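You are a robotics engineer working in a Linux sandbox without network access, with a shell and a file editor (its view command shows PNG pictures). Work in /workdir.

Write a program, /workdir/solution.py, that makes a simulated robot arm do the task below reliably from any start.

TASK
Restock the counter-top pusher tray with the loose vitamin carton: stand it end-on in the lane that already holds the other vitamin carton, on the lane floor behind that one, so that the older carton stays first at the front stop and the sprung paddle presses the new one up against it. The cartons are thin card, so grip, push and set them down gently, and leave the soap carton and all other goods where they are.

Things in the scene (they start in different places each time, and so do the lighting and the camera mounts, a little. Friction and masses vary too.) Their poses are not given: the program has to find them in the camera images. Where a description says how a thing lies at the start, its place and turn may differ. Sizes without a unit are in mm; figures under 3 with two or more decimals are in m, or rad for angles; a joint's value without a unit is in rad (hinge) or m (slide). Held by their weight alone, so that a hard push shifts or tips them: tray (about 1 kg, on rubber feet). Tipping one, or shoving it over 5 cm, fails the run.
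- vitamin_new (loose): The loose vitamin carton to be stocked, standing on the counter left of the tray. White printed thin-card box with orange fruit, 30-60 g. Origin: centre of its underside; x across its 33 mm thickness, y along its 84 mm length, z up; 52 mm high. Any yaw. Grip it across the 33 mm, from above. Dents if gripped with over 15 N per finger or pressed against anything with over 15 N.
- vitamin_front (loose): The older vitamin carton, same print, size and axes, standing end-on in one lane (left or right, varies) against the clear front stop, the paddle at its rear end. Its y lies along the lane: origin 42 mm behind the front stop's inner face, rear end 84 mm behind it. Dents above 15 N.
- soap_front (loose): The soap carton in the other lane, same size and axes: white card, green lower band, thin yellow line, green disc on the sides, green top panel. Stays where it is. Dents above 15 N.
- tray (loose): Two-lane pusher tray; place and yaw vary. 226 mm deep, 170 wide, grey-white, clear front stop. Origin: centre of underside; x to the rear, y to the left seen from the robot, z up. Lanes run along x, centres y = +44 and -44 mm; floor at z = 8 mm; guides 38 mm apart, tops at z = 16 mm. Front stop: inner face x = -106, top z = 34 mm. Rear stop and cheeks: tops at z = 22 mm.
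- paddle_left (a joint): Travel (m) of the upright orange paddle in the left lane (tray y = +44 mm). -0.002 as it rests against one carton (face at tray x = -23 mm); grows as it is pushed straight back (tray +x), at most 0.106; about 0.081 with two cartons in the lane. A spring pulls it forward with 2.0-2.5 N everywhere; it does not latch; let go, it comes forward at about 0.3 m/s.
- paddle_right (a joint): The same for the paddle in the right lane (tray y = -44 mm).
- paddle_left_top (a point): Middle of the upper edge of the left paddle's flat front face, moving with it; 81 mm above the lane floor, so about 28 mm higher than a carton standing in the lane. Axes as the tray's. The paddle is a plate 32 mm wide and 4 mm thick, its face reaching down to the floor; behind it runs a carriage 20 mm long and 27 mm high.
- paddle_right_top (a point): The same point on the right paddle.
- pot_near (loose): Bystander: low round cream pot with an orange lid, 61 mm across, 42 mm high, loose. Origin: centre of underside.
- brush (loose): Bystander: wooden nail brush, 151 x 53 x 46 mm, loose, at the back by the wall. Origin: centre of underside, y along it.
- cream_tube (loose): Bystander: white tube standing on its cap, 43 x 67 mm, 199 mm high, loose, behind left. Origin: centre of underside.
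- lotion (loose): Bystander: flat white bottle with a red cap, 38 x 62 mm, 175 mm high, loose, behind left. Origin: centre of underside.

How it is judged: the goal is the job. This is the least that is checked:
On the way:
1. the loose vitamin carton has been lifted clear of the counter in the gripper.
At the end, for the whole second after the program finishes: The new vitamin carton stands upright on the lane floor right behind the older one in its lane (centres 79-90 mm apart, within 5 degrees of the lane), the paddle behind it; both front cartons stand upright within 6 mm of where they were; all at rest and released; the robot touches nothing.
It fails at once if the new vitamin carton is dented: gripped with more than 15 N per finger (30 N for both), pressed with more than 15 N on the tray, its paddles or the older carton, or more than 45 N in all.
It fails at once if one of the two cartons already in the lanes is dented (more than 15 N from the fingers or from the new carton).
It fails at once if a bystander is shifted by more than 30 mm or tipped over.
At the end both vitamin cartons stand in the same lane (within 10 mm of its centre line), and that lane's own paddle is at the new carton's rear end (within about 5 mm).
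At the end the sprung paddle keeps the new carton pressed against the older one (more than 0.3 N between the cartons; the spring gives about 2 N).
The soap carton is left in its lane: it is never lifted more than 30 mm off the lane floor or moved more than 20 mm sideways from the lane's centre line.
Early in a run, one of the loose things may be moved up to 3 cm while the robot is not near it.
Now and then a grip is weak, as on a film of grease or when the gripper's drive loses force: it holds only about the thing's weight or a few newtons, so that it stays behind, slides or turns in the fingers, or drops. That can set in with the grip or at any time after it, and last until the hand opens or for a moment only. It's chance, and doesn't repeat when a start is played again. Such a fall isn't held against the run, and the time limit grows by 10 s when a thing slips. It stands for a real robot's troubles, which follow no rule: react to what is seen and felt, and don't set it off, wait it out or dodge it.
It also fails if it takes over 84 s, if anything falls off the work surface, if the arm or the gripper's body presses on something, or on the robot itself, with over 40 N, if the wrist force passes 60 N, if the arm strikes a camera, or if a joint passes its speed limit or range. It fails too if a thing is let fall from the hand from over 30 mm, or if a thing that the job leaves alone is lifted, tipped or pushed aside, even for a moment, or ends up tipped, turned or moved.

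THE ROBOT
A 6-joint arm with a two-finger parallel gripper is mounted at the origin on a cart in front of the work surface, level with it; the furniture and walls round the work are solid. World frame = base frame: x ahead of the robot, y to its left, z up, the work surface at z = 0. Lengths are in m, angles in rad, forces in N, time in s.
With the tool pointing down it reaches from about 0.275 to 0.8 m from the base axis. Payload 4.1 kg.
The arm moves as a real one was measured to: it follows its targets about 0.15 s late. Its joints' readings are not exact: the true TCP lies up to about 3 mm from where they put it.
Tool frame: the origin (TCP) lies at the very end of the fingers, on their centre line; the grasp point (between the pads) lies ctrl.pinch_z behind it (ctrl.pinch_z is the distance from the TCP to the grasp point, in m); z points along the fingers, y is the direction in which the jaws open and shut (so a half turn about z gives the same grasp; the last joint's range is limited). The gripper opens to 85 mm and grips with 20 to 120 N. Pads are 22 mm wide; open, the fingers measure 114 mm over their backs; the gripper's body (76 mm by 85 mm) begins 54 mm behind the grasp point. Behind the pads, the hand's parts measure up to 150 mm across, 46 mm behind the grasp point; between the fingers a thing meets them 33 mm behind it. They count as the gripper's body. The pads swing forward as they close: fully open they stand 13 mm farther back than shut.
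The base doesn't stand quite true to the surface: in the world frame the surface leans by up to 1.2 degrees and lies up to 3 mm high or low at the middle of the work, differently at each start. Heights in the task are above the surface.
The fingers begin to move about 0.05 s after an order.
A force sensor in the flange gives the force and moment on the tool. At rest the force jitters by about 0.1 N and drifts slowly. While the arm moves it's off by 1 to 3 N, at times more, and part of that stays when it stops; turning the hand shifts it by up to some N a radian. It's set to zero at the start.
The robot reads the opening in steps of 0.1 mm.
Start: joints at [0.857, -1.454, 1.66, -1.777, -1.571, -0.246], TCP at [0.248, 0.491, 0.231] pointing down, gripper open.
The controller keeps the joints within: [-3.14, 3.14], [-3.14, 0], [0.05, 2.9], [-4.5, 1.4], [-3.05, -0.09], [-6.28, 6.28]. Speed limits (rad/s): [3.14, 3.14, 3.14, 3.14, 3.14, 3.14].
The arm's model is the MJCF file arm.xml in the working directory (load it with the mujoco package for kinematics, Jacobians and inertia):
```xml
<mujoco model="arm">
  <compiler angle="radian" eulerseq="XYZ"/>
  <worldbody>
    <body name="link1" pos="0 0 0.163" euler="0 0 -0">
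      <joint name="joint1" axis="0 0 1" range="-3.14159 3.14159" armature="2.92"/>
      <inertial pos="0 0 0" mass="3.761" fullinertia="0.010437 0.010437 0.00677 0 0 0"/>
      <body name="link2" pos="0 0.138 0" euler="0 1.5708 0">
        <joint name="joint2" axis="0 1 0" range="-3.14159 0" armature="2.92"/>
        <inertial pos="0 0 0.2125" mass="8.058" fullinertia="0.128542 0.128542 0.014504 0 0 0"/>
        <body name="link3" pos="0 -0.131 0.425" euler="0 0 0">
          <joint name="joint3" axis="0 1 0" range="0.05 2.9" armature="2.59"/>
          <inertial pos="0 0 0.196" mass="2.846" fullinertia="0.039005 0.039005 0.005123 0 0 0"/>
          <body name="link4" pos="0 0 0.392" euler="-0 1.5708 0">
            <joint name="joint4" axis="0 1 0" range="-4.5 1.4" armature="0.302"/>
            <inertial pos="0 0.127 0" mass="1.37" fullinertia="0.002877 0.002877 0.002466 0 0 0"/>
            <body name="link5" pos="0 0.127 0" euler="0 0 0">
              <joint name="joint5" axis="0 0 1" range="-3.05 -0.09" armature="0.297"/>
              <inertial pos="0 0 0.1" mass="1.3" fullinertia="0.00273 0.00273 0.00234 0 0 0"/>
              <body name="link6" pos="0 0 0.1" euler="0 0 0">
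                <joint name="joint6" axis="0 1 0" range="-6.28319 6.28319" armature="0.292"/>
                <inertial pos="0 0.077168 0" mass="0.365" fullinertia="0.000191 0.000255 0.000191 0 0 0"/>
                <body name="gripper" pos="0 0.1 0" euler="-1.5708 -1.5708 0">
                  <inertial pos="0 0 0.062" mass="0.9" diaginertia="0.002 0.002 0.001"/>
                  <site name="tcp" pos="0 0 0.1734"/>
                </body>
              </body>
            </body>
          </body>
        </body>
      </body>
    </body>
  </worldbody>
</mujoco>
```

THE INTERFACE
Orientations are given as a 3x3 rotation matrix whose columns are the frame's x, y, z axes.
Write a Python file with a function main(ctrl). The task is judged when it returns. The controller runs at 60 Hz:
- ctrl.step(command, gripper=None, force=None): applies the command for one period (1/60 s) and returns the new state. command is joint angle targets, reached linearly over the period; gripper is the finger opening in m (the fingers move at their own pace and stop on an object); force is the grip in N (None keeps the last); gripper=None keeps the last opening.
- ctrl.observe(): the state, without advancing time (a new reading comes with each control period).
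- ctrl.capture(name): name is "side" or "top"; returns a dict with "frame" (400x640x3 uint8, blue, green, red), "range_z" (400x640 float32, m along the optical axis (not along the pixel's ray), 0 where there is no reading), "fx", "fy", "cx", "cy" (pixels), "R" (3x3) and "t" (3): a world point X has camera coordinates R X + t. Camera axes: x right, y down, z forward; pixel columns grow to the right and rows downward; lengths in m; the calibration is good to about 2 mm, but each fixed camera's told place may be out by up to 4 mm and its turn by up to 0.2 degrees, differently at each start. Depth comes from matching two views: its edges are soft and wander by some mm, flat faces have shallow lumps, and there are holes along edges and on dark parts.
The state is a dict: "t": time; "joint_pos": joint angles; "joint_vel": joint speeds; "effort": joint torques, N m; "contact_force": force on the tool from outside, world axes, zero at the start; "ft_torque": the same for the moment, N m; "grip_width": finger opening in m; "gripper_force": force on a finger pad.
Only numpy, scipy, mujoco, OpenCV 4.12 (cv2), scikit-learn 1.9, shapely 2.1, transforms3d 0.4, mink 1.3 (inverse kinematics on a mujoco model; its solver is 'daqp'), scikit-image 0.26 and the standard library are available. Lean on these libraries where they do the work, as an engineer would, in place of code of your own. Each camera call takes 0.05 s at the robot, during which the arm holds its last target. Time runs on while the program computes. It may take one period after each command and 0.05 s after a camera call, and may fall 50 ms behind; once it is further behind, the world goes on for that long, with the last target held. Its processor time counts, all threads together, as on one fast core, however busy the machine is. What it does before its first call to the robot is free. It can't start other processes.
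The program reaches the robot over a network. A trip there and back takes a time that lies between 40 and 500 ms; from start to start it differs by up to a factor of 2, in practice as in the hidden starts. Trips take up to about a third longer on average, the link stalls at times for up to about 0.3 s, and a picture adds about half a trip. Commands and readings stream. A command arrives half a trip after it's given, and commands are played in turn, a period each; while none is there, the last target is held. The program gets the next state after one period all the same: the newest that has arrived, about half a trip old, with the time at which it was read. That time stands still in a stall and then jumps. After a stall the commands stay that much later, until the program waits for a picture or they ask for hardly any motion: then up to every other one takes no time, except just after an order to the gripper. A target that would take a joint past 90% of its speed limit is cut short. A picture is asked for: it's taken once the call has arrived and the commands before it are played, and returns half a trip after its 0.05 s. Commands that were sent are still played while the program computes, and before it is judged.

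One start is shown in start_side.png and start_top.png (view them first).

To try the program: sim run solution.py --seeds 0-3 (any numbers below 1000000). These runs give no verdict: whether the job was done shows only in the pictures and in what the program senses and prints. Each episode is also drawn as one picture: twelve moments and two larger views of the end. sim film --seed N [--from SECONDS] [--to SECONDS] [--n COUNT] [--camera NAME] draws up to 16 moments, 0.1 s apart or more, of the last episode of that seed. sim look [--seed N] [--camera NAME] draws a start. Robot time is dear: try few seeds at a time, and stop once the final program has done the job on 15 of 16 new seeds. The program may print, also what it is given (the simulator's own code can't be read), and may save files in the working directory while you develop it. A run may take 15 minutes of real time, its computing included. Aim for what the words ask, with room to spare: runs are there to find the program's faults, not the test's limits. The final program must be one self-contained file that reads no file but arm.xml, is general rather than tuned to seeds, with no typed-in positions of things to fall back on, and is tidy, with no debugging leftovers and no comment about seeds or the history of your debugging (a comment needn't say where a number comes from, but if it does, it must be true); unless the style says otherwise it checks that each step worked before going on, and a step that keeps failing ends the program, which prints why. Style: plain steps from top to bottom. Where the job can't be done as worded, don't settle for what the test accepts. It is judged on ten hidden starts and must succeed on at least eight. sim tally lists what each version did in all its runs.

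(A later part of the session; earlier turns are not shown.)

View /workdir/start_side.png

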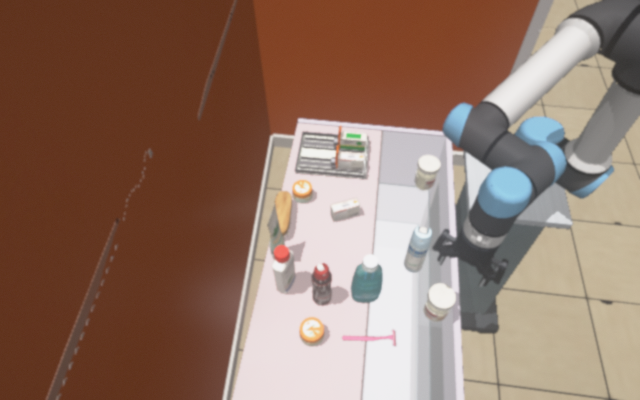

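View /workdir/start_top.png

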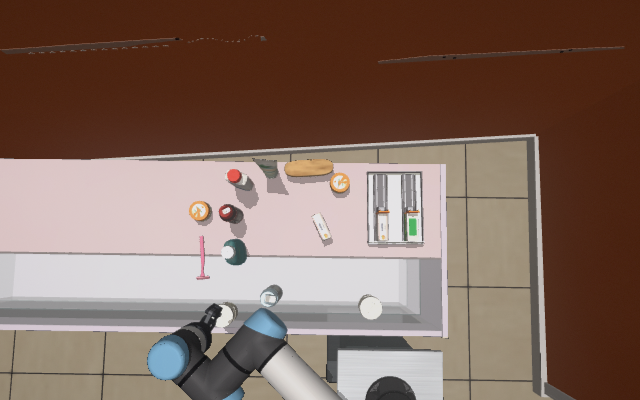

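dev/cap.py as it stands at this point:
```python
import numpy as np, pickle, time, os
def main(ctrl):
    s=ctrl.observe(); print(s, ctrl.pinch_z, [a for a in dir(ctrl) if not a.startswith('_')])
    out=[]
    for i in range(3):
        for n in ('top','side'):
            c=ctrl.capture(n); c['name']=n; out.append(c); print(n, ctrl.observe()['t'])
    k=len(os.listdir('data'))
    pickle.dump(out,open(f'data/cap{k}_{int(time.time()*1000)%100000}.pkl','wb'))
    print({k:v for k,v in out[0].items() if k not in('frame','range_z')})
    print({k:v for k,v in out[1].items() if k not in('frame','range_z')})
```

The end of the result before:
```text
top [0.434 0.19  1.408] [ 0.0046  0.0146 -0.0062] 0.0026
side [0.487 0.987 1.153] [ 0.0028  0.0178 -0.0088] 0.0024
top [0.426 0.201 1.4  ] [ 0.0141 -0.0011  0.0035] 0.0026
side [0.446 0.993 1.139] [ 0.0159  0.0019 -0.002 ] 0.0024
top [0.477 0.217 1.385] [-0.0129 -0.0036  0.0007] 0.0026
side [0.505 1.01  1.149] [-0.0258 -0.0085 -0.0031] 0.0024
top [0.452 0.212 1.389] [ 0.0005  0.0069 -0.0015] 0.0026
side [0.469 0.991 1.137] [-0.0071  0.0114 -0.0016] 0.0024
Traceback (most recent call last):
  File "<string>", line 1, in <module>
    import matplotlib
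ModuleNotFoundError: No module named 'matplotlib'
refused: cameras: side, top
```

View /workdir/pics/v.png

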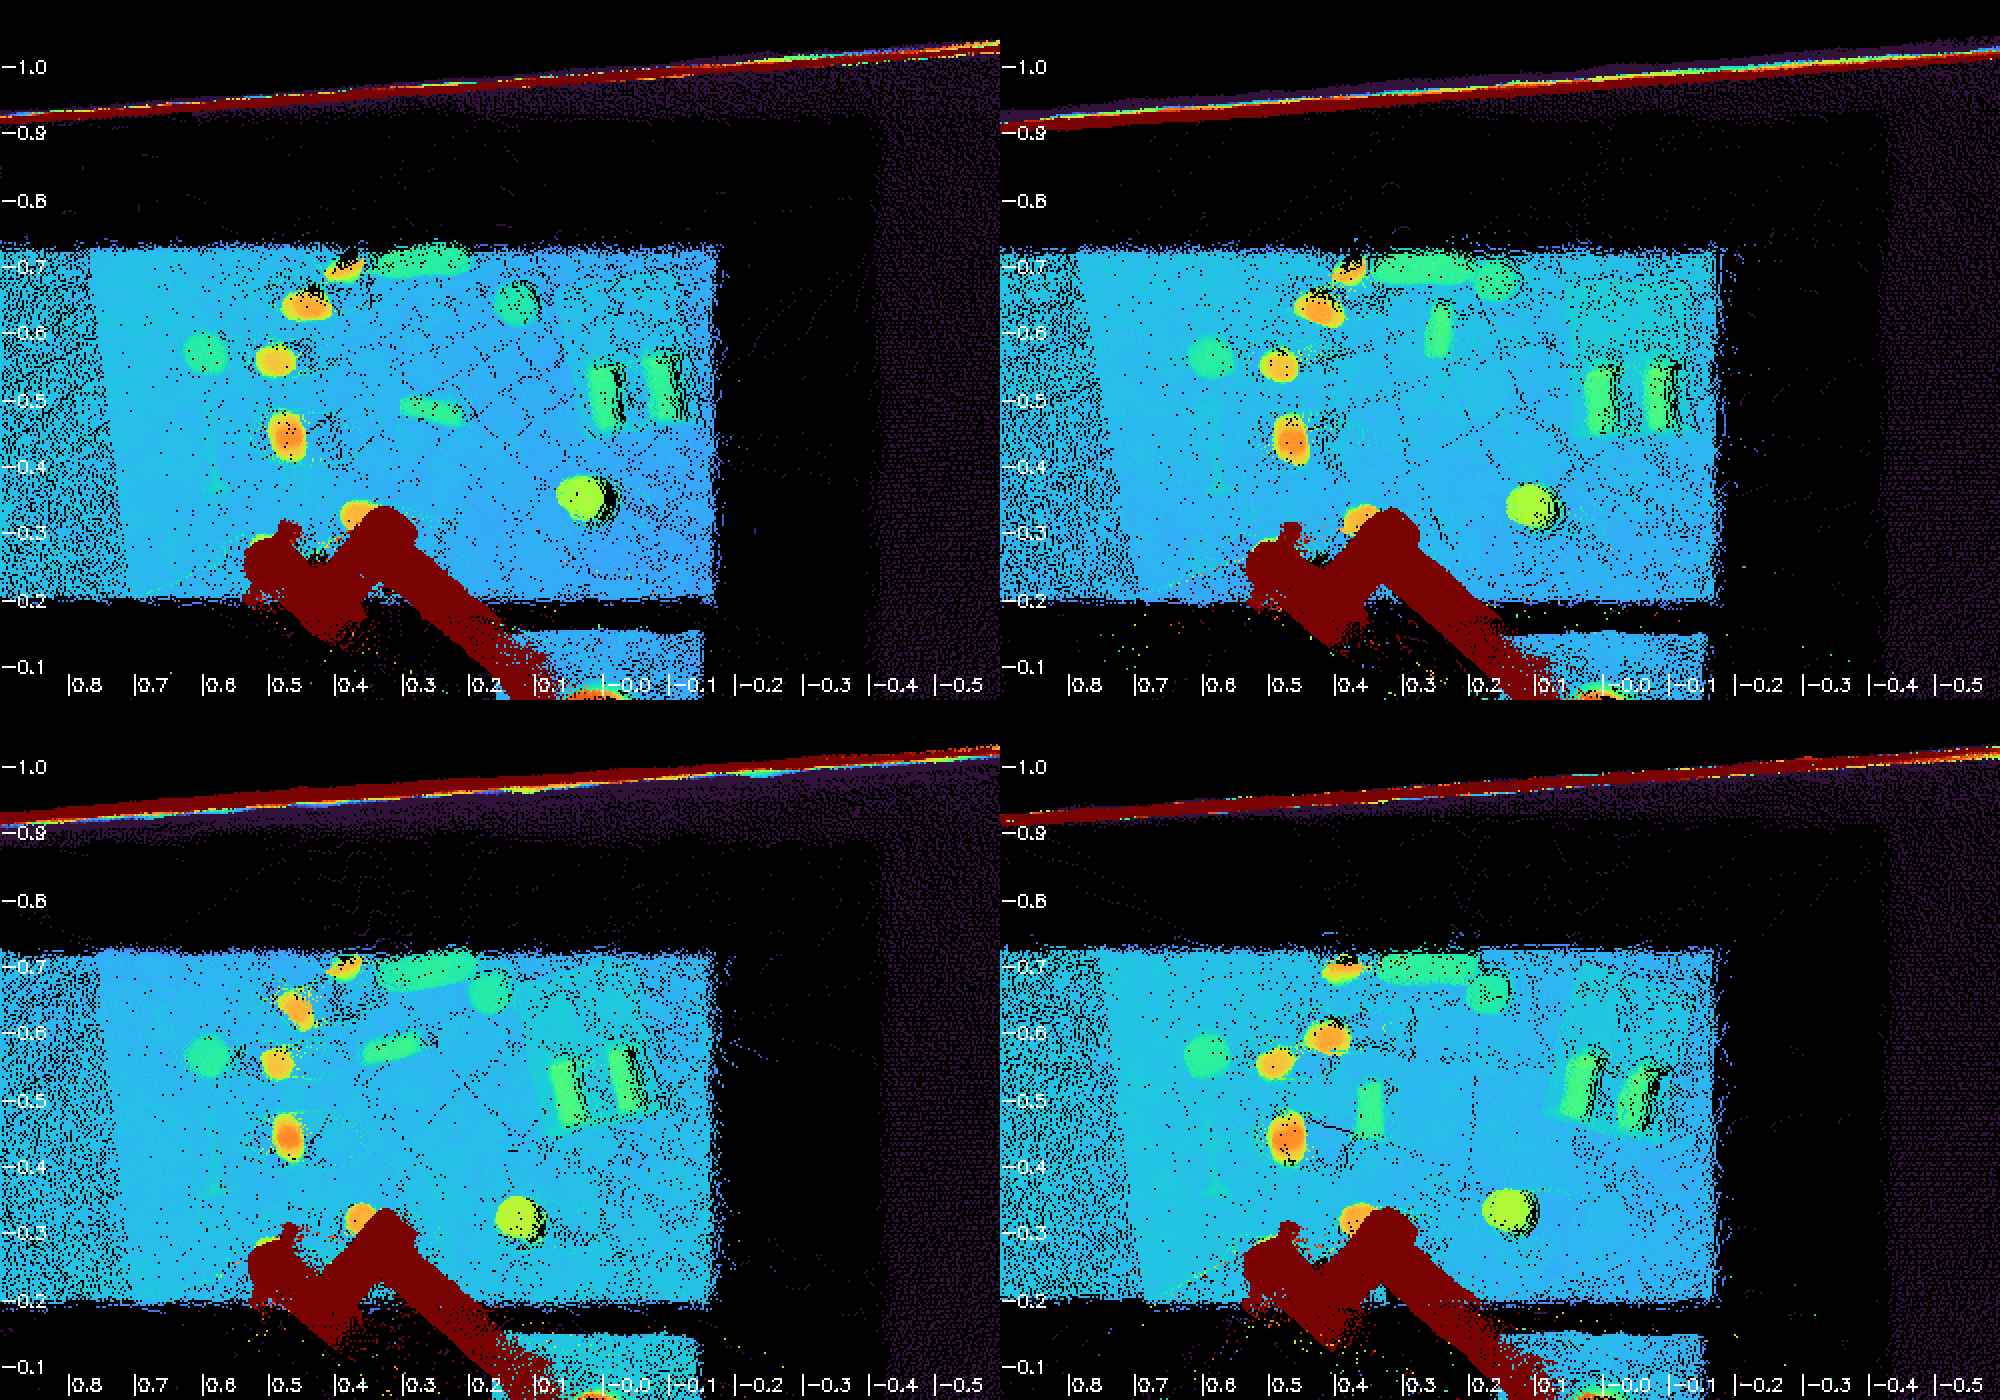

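```bash
cd /workdir; cat > dev/cap.py <<'E'
import numpy as np, pickle, time, os
def main(ctrl):
    out=[]
    for i in range(2):
        for n in ('top','side'):
            c=ctrl.capture(n); c['name']=n; out.append(c)
    k=len(os.listdir('data'))
    pickle.dump(out,open(f'data/cap{k:02d}_{int(time.time()*1000)%100000}.pkl','wb'))
E
cd data; for i in 0 1 2 3; do mv cap${i}_* cap0${i}_0.pkl; done; cd ..; sim run dev/cap.py --seeds 4-11 | grep seed; ls data
cat > dev/v3.py <<'E'
import pickle,glob,cv2,numpy as np
ims=[]
for f in sorted(glob.glob('data/cap*.pkl')):
    d=pickle.load(open(f,'rb'))
    ims.append(cv2.resize(d[0]['frame'][150:270,240:450],None,fx=3,fy=3,interpolation=cv2.INTER_CUBIC))
cv2.imwrite('pics/v.png',np.vstack([np.hstack(ims[i:i+3]) for i in range(0,12,3)]))
ims=[]
for f in sorted(glob.glob('data/cap*.pkl'))[1:3]:
    d=pickle.load(open(f,'rb'))
    ims.append(cv2.resize(d[0]['frame'][160:255,335:440],None,fx=9,fy=9,interpolation=0))
cv2.imwrite('pics/v2.png',np.hstack(ims))
E
python dev/v3.py
```

View /workdir/pics/v.png

View /workdir/pics/v2.png

```text
seed 4: ran (2.81 s)
seed 5: ran (2.76 s)
seed 6: ran (2.83 s)
seed 7: ran (2.4 s)
seed 8: ran (2.75 s)
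seed 9: ran (2.38 s)
seed 10: ran (2.51 s)
seed 11: ran (2.43 s)
cap00_0.pkl
cap01_0.pkl
cap02_0.pkl
cap03_0.pkl
cap04_51294.pkl
cap05_51347.pkl
cap06_51400.pkl
cap07_51550.pkl
cap08_57250.pkl
cap09_57734.pkl
cap10_57774.pkl
cap11_58501.pkl
```

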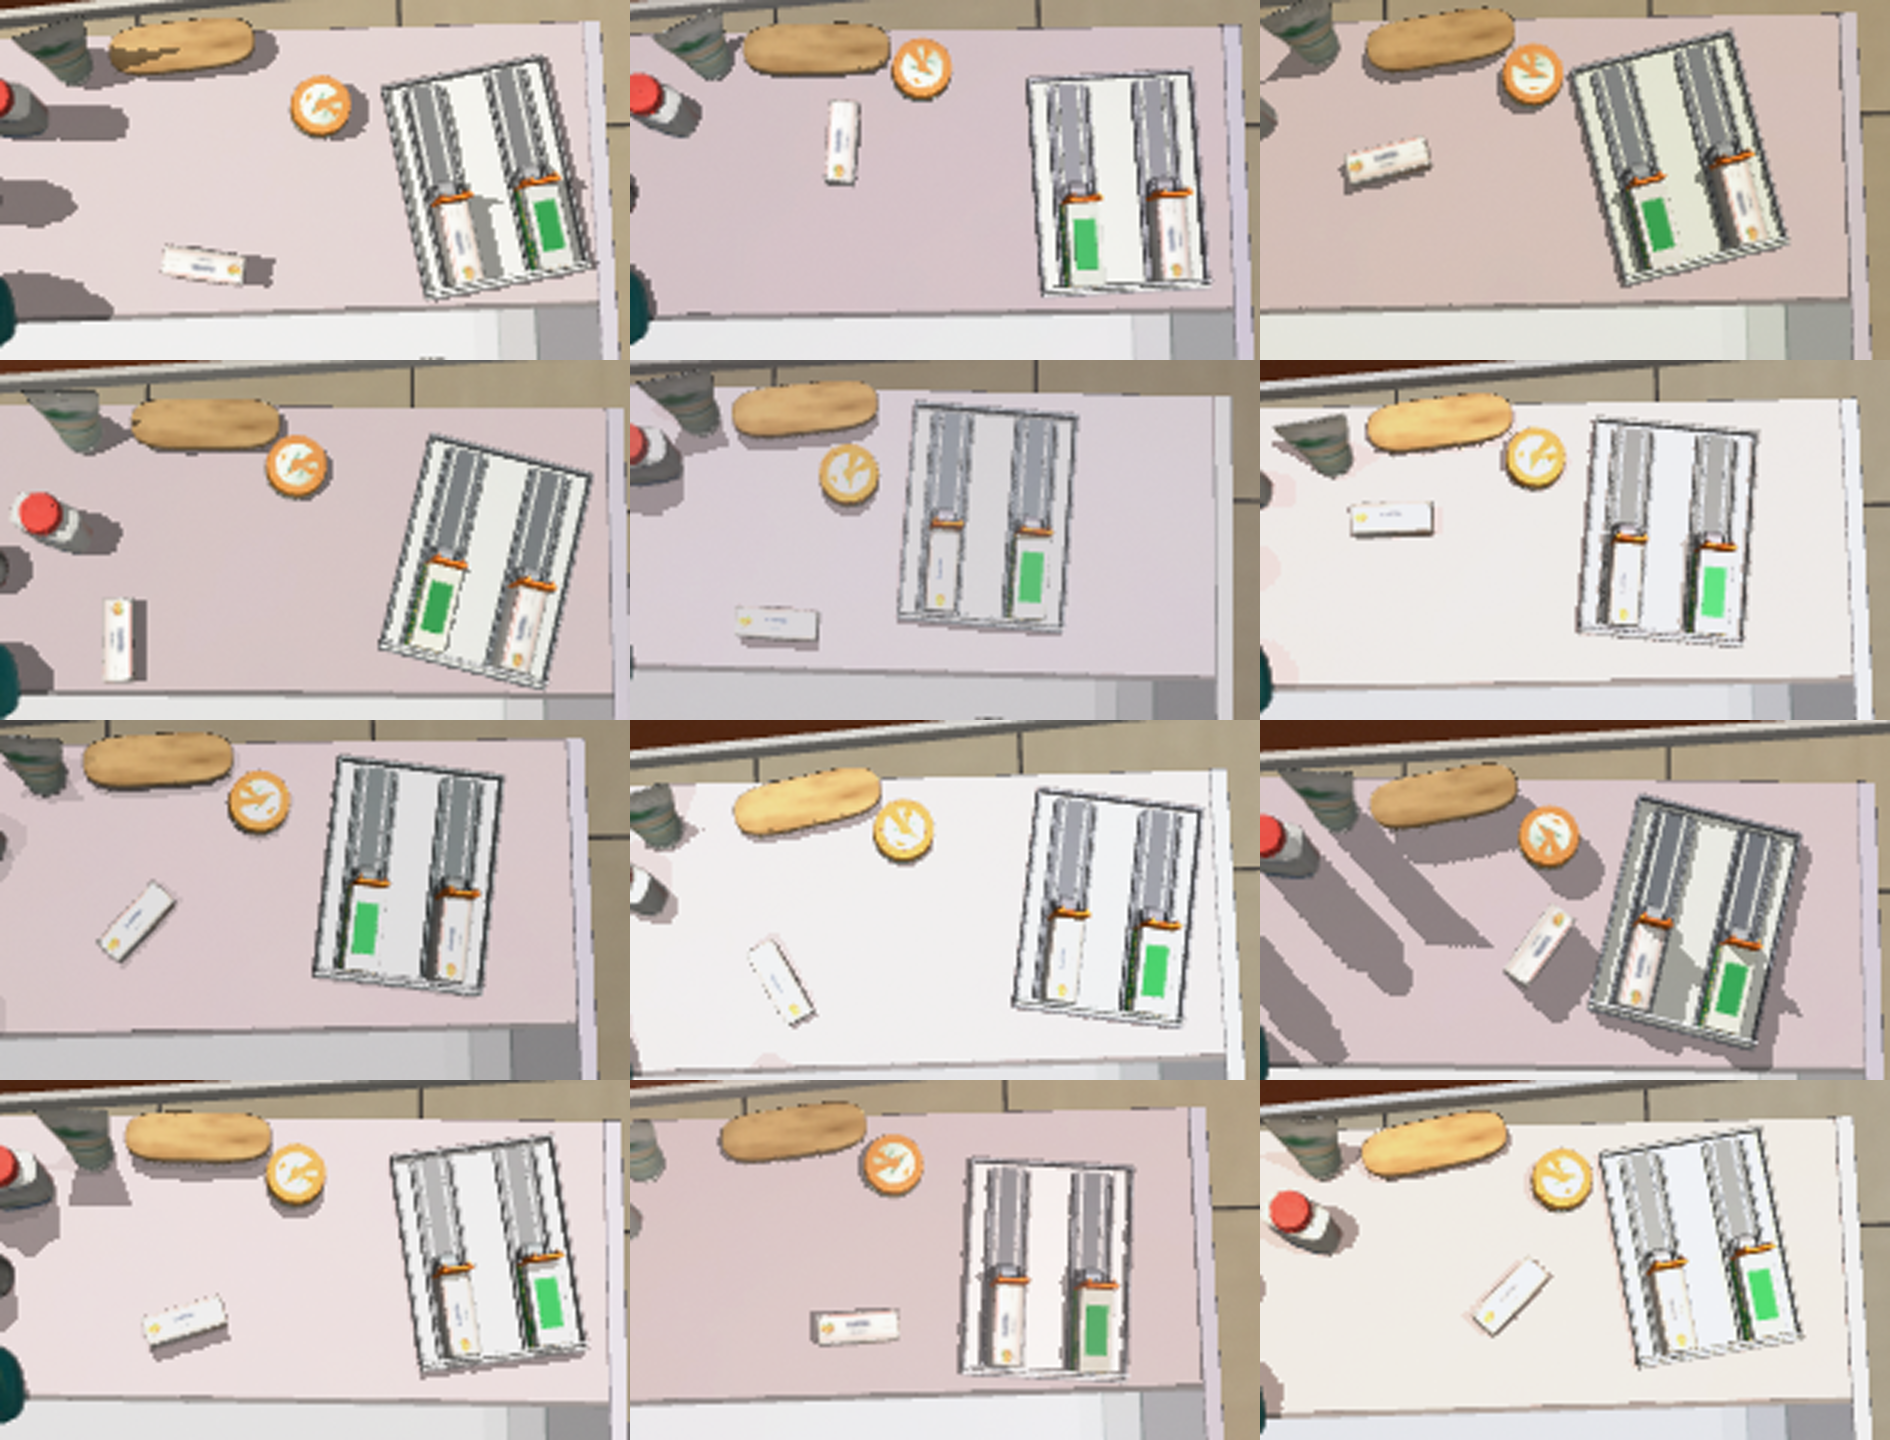

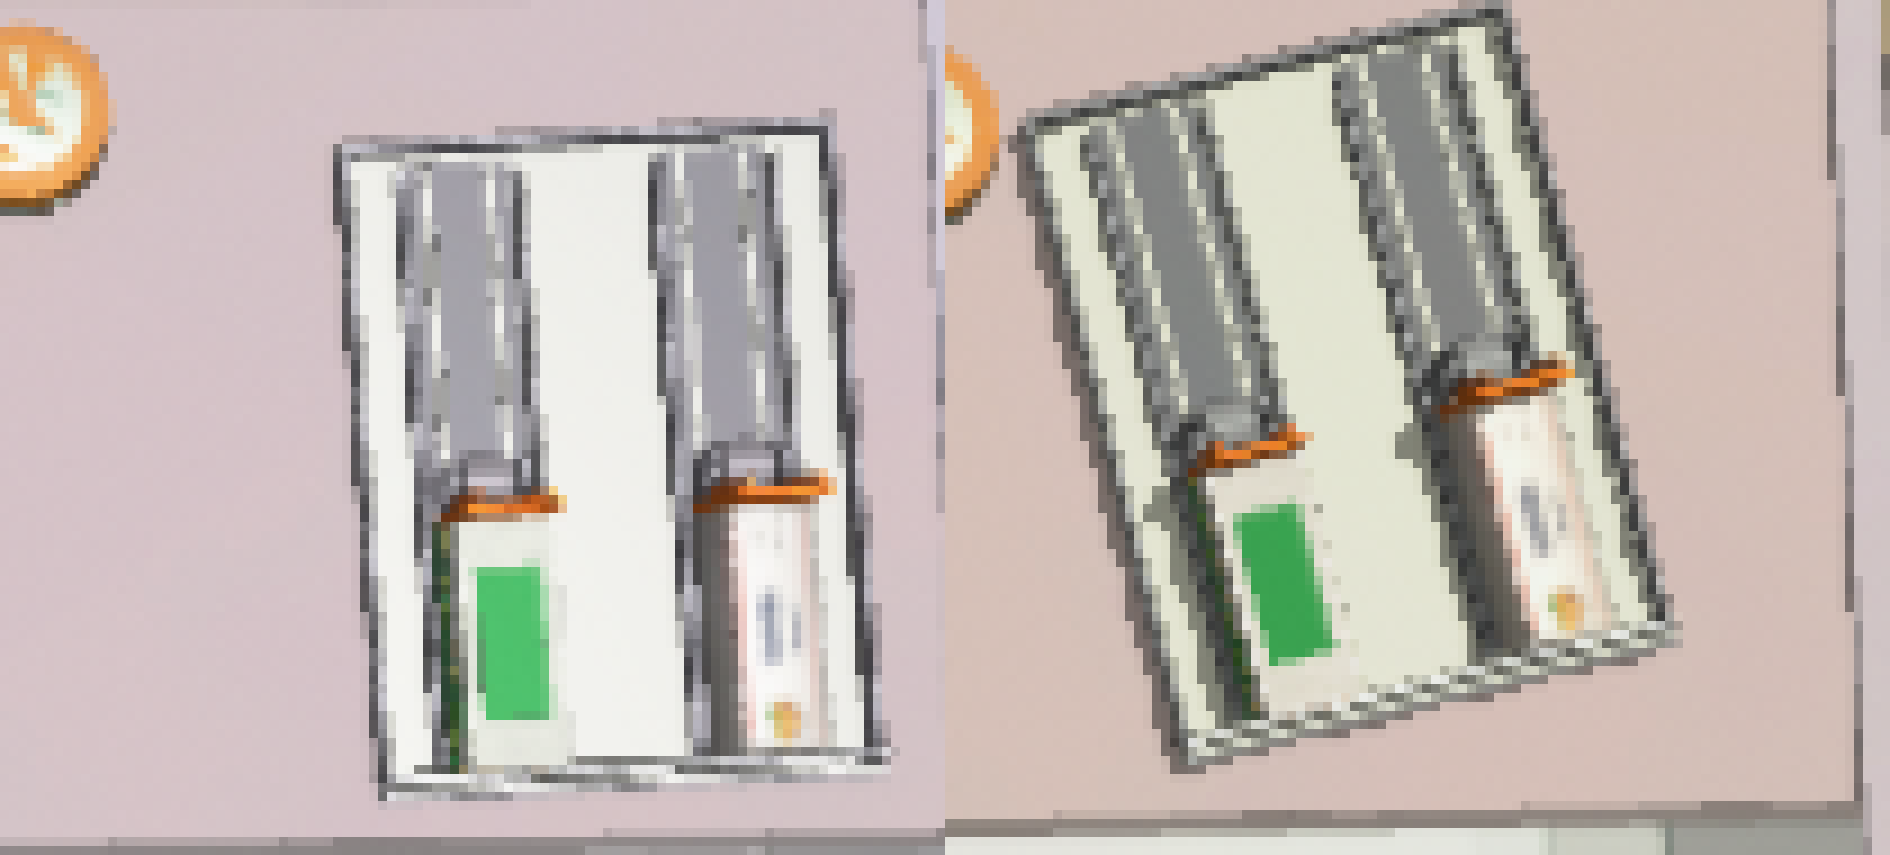

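```bash
cd /workdir; cat > dev/per.py <<'E'
import cv2, numpy as np
from scipy import ndimage, optimize
from scipy.spatial.transform import Rotation as Rot
MID=np.array([.55,.1,0])
def pose(p,yaw=0.):
    T=np.eye(4); T[:3,:3]=Rot.from_euler('z',yaw).as_matrix(); T[:len(p),3]=p; return T
def apply(T,P): return P@T[:3,:3].T+T[:3,3]
def cam_points(c):
    v,u=np.indices(c['range_z'].shape); z=c['range_z']
    return np.stack([(u-c['cx'])/c['fx']*z,(v-c['cy'])/c['fy']*z,z],-1)
def fit_plane(c):
    P=((cam_points(c)-c['t'])@c['R'])[c['range_z']>0]-MID
    P=P[(abs(P[:,2])<.025)&(abs(P[:,0]+.08)<.24)&(abs(P[:,1]-.1)<.35)]
    A=np.c_[P[:,:2],np.ones(len(P))]; w=np.ones(len(P),bool)
    for tol in (.012,.008,.006,.005,.005,.005):
        k=np.linalg.lstsq(A[w],P[w,2],rcond=None)[0]; w=abs(P[:,2]-A@k)<tol
    return k
def counter_frame(k):
    T=np.eye(4); T[:3,:3]=Rot.from_rotvec([k[1],-k[0],0]).as_matrix()
    T[:3,3]=MID+[0,0,k[2]]-T[:3,:3]@MID
    return T
class View:
    def __init__(s,c,plane):
        s.c=c; E=np.eye(4); E[:3,:3]=c['R']; E[:3,3]=c['t']
        s.E=E@counter_frame(plane); s.P=apply(np.linalg.inv(s.E),cam_points(c)); s.ok=c['range_z']>0
        s.bgr=c['frame'].astype(np.float32); s.hsv=cv2.cvtColor(c['frame'],cv2.COLOR_BGR2HSV)
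        s.grey=s.bgr.mean(2)
    def project(s,X):
        Q=apply(s.E,X); return Q[...,0]/Q[...,2]*s.c['fx']+s.c['cx'],Q[...,1]/Q[...,2]*s.c['fy']+s.c['cy']
    def sample(s,im,X):
        u,v=s.project(X); return ndimage.map_coordinates(im,[v,u],order=1,mode='nearest')
def grid(xs,ys,z):
    x,y=np.meshgrid(xs,ys,indexing='ij'); return np.stack([x,y,np.full_like(x,z)],-1)
def coarse_tray(v):
    h,s,_=cv2.split(v.hsv); P=v.P
    high=v.ok&(abs(P[...,2]-.06)<.014)
    lab,n=ndimage.label(high&(h>50)&(h<80)&(s>70)&(v.hsv[...,2]>90))
    k=np.argmax(np.bincount(lab.ravel())[1:])+1
    g=P[lab==k][:,:2].mean(0)
    Q=P[high]; Q=Q[np.linalg.norm(Q[:,:2]-g,axis=1)<.15]
    best=None
    for side in (1,-1):
        for yaw in np.radians(np.arange(-60,61,2.)):
            T=pose(g,yaw)@pose([.064,side*.044]); L=apply(np.linalg.inv(T),Q)
            m=(abs(L[:,0]+.064)<.042)&(abs(abs(L[:,1])-.044)<.0165)
            if best is None or m.sum()>best[0]: best=(m.sum(),T,side)
    return best
E
cat > dev/t1.py <<'E'
import sys; sys.path.insert(0,'dev')
from per import *
import pickle,glob
ims=[];ims2=[]
for f in sorted(glob.glob('data/cap*.pkl')):
    d=pickle.load(open(f,'rb'))
    ks=[fit_plane(c) for c in d]
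    v=View(d[0],ks[0]); v2=View(d[1],ks[1])
    n,T,side=coarse_tray(v)
    G=grid(np.arange(.012,.1,.002),np.arange(-.095,.095,.001),.010)
    a=max(np.radians(np.arange(-5,5,.1)),key=lambda a:np.diff(v.sample(v.grey,apply(T@pose([0,0],a),G)).mean(0)).var())
    T=T@pose([-.064,0])@pose([0,0],a)@pose([.064,0])
    print(n,side,T[:2,3].round(4),np.degrees(a).round(1),(np.array(ks[0])*1000).round(1),(np.array(ks[1])*1000).round(1),(np.array(ks[2])*1000).round(1))
    G=grid(np.arange(.125,-.125,-.0007),np.arange(.1,-.1,-.0007),.008)
    for vv,ii in ((v,ims),(v2,ims2)):
        im=np.stack([vv.sample(vv.bgr[...,i],apply(T,G)) for i in range(3)],-1).astype(np.uint8)
        for y in (-.085,-.063,-.025,.025,.063,.085): im[::8,int((.1-y)/.0007)]=(0,0,255)
        for x in (.113,-.106): im[int((.125-x)/.0007),::8]=(0,0,255)
        ii.append(im)
cv2.imwrite('pics/v.png',np.vstack([np.hstack(i[k:k+6]) for i in (ims,ims2) for k in (0,6)]))
E
python dev/t1.py
```

View /workdir/pics/v.png

```text
544 1 [ 0.5689 -0.0434] 1.5 [ 9.1 13.  -6.1] [11.3 17.1 -9. ] [10.6 12.9 -5.9]
558 -1 [ 0.5623 -0.0432] 0.2 [23.5  1.4  1.7] [24.7 -0.5 -2.9] [25.1  0.8  1.8]
592 -1 [0.5787 0.021 ] -1.1 [-11.7  -0.7   0.3] [-11.8  -2.1  -4.2] [-12.1  -0.2   0.3]
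545 -1 [ 0.571  -0.0303] -2.0 [ 3.9  9.4 -2.2] [-0.4 10.8 -1.4] [ 5.8  9.2 -1.7]
547 1 [0.597  0.0787] 2.9 [-4.6  1.4  8.3] [-5.   2.3  3.8] [-4.5  0.2  8.3]
516 1 [0.587 0.03 ] 1.7 [ 5.1 15.9 -8.6] [ 5.4 18.7 -3.8] [ 4.2 16.7 -8.8]
583 -1 [0.5895 0.0126] -1.8 [19.5 16.   1.8] [14.1 14.2 -4.4] [19.4 15.8  1.9]
542 1 [ 0.5835 -0.043 ] 3.0 [-6.  -6.3  3.6] [-7.6 -1.5 -1.9] [-6.5 -6.5  3.5]
550 1 [0.576  0.0116] 2.6 [10.2 -9.6 -4.9] [11.4 -5.6 -7.9] [10.2 -9.4 -4.8]
577 1 [ 0.5906 -0.03  ] -0.0 [-6.7 -8.8  1.3] [-11.2  -6.1  -8.6] [ -3.9 -10.9   1.7]
530 1 [0.5563 0.0033] -0.8 [-8.4  9.8 -0.1] [-10.    7.7  -5.9] [-7.2 10.5  0.1]
556 1 [ 0.591  -0.0059] 0.1 [-1.6 -2.7  8.3] [-3.2 -6.1  1.6] [-2. -2.  8.]
```

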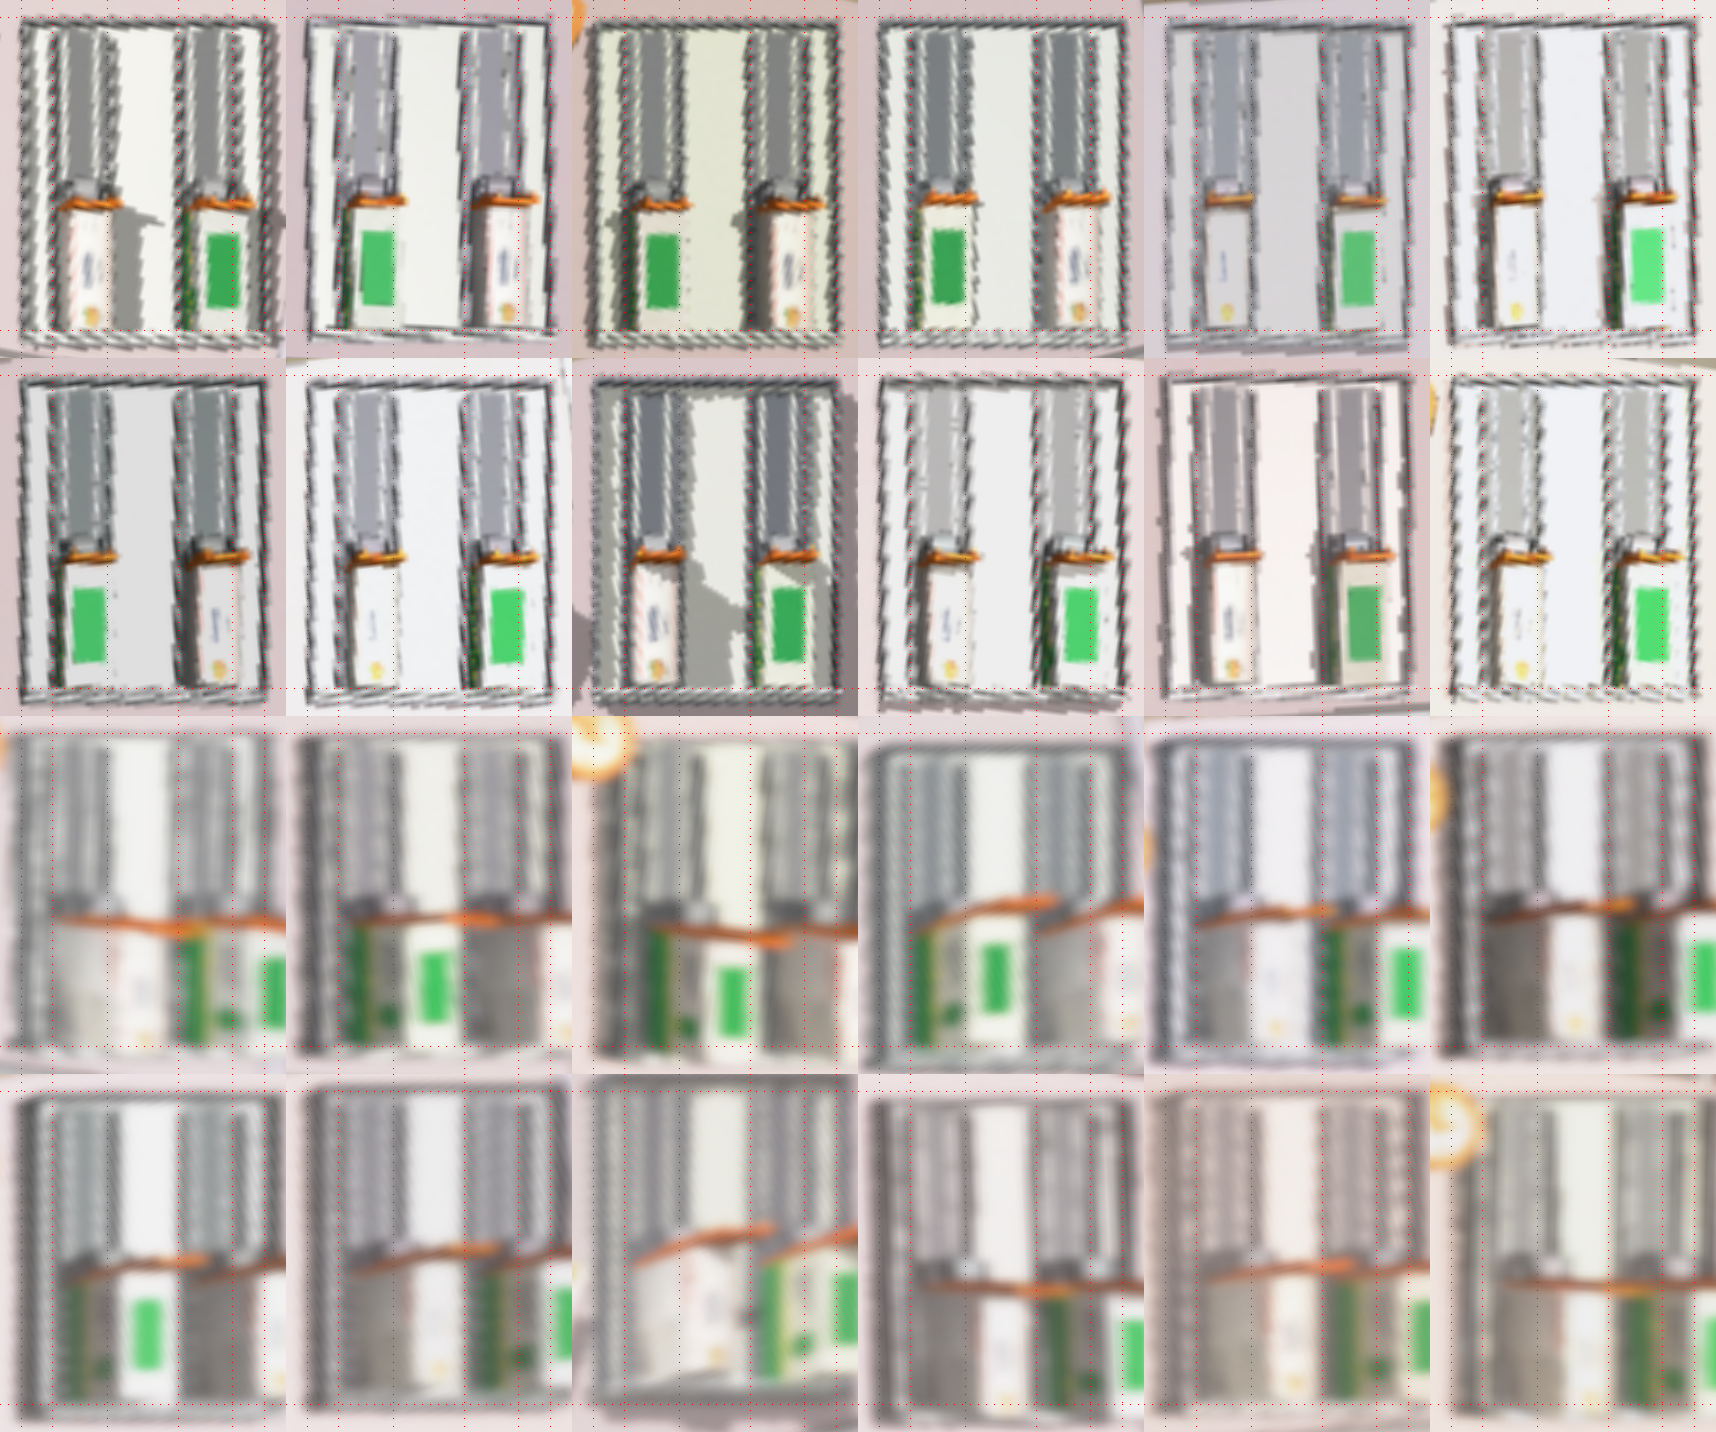

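```bash
cd /workdir; cat >> dev/per.py <<'E'
def fine_tray(v,T):
    G=grid(np.arange(-.1,.122,.0015),np.arange(-.092,.0921,.001),.012)
    x,y=G[...,0],abs(G[...,1])
    rim=((y>.0815)|(x>.1095))&(y<.0855)&(x<.1135)
    lane=(abs(y-.044)<.0222)&(x<.107)
    G[...,2]=np.where((y>.074)|(x>.107),.014,.012)
    t=ndimage.gaussian_filter(-1.*rim-.7*lane,(1,1.5))
    use=(x>.008)|(y>.076)
    G,t=G[use],t[use]; t=t-t.mean()
    def cost(p):
        g=v.sample(v.grey,apply(T@pose(p[:2]*1e-3,p[2]*1e-2),G)); g=g-g.mean()
        return -g@t/np.linalg.norm(g)/np.linalg.norm(t)
    r=optimize.minimize(cost,np.zeros(3),method='Nelder-Mead',options=dict(initial_simplex=np.vstack([np.zeros(3),2*np.eye(3)]),xatol=.05,fatol=1e-4))
    return T@pose(r.x[:2]*1e-3,r.x[2]*1e-2),-r.fun,r.x
def find_loose(v,tray):
    P=v.P; L=apply(np.linalg.inv(tray),P)
    m=v.ok&(P[...,2]>.03)&~((abs(L[...,0])<.115)&(abs(L[...,1])<.085))
    lab,n=ndimage.label(m); out=[]
    for k in np.nonzero(np.bincount(lab.ravel())>120)[0][1:]:
        Q=P[lab==k]
        if abs(np.median(Q[:,2])-.05)>.01: continue
        (cx,cy),(a,b),ang=cv2.minAreaRect(Q[:,:2].astype(np.float32)*1000)
        w,V=np.linalg.eigh(np.cov(Q[:,:2].T)); sz=np.sqrt(12*w)
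        out.append((np.abs(sz-[.033,.084]).sum(),Q[:,:2].mean(0),np.arctan2(V[1,1],V[0,1]),sz,np.median(Q[:,2])))
    return min(out,key=lambda o:o[0])
E
cat > dev/t1.py <<'E'
import sys,time; sys.path.insert(0,'dev')
from per import *
import pickle,glob
ims=[];ims2=[]
for f in sorted(glob.glob('data/cap*.pkl')):
    d=pickle.load(open(f,'rb'))
    ks=[fit_plane(c) for c in d]
    for j in (0,2):
        v=View(d[j],ks[0]);t0=time.time()
        n,T,side=coarse_tray(v)
        T,sc,x=fine_tray(v,T)
        o=find_loose(v,T)
        print(side,T[:2,3].round(4),np.degrees(np.arctan2(T[1,0],T[0,0])).round(2),sc.round(2),x.round(1),round(time.time()-t0,2),o[1].round(4),np.degrees(o[2]).round(1),o[3].round(4),o[4].round(4))
    G=grid(np.arange(.125,-.125,-.0007),np.arange(.1,-.1,-.0007),.012)
    for vv,ii in ((v,ims),):
        im=np.stack([vv.sample(vv.bgr[...,i],apply(T,G)) for i in range(3)],-1).astype(np.uint8)
        for y in (-.085,-.066,-.022,.022,.066,.085,-.044,.044): im[::5,int((.1-y)/.0007)]=(0,0,255)
        for x in (.113,-.106): im[int((.125-x)/.0007),::5]=(0,0,255)
        ii.append(im)
cv2.imwrite('pics/v.png',np.vstack([np.hstack(i[k:k+6]) for i in (ims,) for k in (0,6)]))
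E
python dev/t1.py
```

View /workdir/pics/v.png

```text
1 [ 0.5652 -0.0438] 9.09 0.63 [-3.8  1.8  1.9] 0.05 [0.4823 0.2474] 78.4 [0.0284 0.0816] 0.0515
1 [ 0.5652 -0.0438] 9.09 0.63 [-3.8  1.9  1.9] 0.05 [0.4832 0.2486] 76.7 [0.03   0.0842] 0.052
-1 [ 0.5592 -0.0418] 2.39 0.77 [-3.   1.7  0.7] 0.06 [0.6033 0.2387] 174.6 [0.0301 0.0725] 0.0521
-1 [ 0.5592 -0.0418] 2.38 0.77 [-1.5  4.   4.2] 0.06 [0.6009 0.2379] 175.1 [0.0298 0.0746] 0.0498
-1 [0.5735 0.0215] 12.72 0.76 [-4.9  0.5 -2.2] 0.06 [0.5742 0.3132] 104.9 [0.0302 0.0822] 0.0514
-1 [0.5735 0.0214] 12.73 0.76 [-4.9  1.  -2.2] 0.06 [0.5744 0.311 ] 108.3 [0.0322 0.0781] 0.0512
-1 [ 0.5669 -0.0291] -13.97 0.86 [-4.4 -1.9 -3.4] 0.07 [0.4857 0.3407] -179.8 [0.0314 0.0764] 0.0522
-1 [ 0.5669 -0.0291] -13.95 0.86 [-4.7 -1.5 -3.4] 0.07 [0.486  0.3411] -179.1 [0.0322 0.079 ] 0.0523
1 [0.5909 0.0794] -3.51 0.83 [-6.2  3.2  4.4] 0.07 [0.4768 0.2908] 87.9 [0.0301 0.0805] 0.0509
1 [0.5909 0.0793] -3.49 0.83 [-5.1  1.4  0.9] 0.07 [0.4757 0.289 ] 86.5 [0.03   0.0799] 0.0509
1 [0.5832 0.0321] -6.32 0.77 [-4.2  3.4  2.9] 0.06 [0.5988 0.3169] 86.1 [0.0321 0.0805] 0.0489
1 [0.5832 0.0321] -6.32 0.77 [-4.3  3.5  2.9] 0.07 [0.5982 0.3165] 88.3 [0.0287 0.0823] 0.0485
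-1 [0.5849 0.0142] -7.78 0.86 [-4.8 -0.9 -3.1] 0.07 [0.5412 0.29  ] 138.5 [0.0308 0.081 ] 0.0525
-1 [0.5849 0.0142] -7.77 0.86 [-4.9 -0.8 -3.1] 0.08 [0.5413 0.2882] 133.6 [0.0321 0.0777] 0.0523
1 [ 0.5773 -0.0411] -9.01 0.84 [-6.5  4.   5.2] 0.06 [0.5123 0.2896] -151.9 [0.0306 0.0796] 0.0509
1 [ 0.5773 -0.0411] -9.01 0.84 [-6.7  4.2  5.2] 0.06 [0.5137 0.2894] -152.9 [0.0317 0.0803] 0.0517
1 [0.571  0.0127] -13.71 0.68 [-5.2  2.6  4. ] 0.06 [0.5452 0.1727] 143.6 [0.0298 0.0825] 0.0513
1 [0.571  0.0127] -13.71 0.67 [-5.2  2.6  4. ] 0.06 [0.5434 0.1727] 146.9 [0.0289 0.0832] 0.0519
1 [ 0.5862 -0.0297] 8.0 0.7 [-4.3  0.9 -0. ] 0.07 [0.5111 0.2801] 108.2 [0.0315 0.0788] 0.0517
1 [ 0.5862 -0.0297] 7.99 0.7 [-5.8  2.9  3.5] 0.07 [0.511  0.2803] 104.8 [0.031  0.0778] 0.0531
1 [0.5544 0.0049] -4.72 0.73 [-2.   0.6 -1.3] 0.06 [0.5002 0.201 ] 91.3 [0.0282 0.0772] 0.0503
1 [0.5544 0.0049] -4.72 0.73 [-5.5  5.   5.7] 0.06 [0.5012 0.2013] 91.9 [0.0295 0.0795] 0.0517
1 [ 0.5864 -0.0053] 8.18 0.75 [-4.5  1.4  0.3] 0.06 [0.5392 0.1905] 132.0 [0.0294 0.0828] 0.0504
1 [ 0.5863 -0.0053] 8.18 0.75 [-5.7  3.5  3.8] 0.06 [0.5369 0.1911] 132.0 [0.0305 0.0837] 0.0488
```

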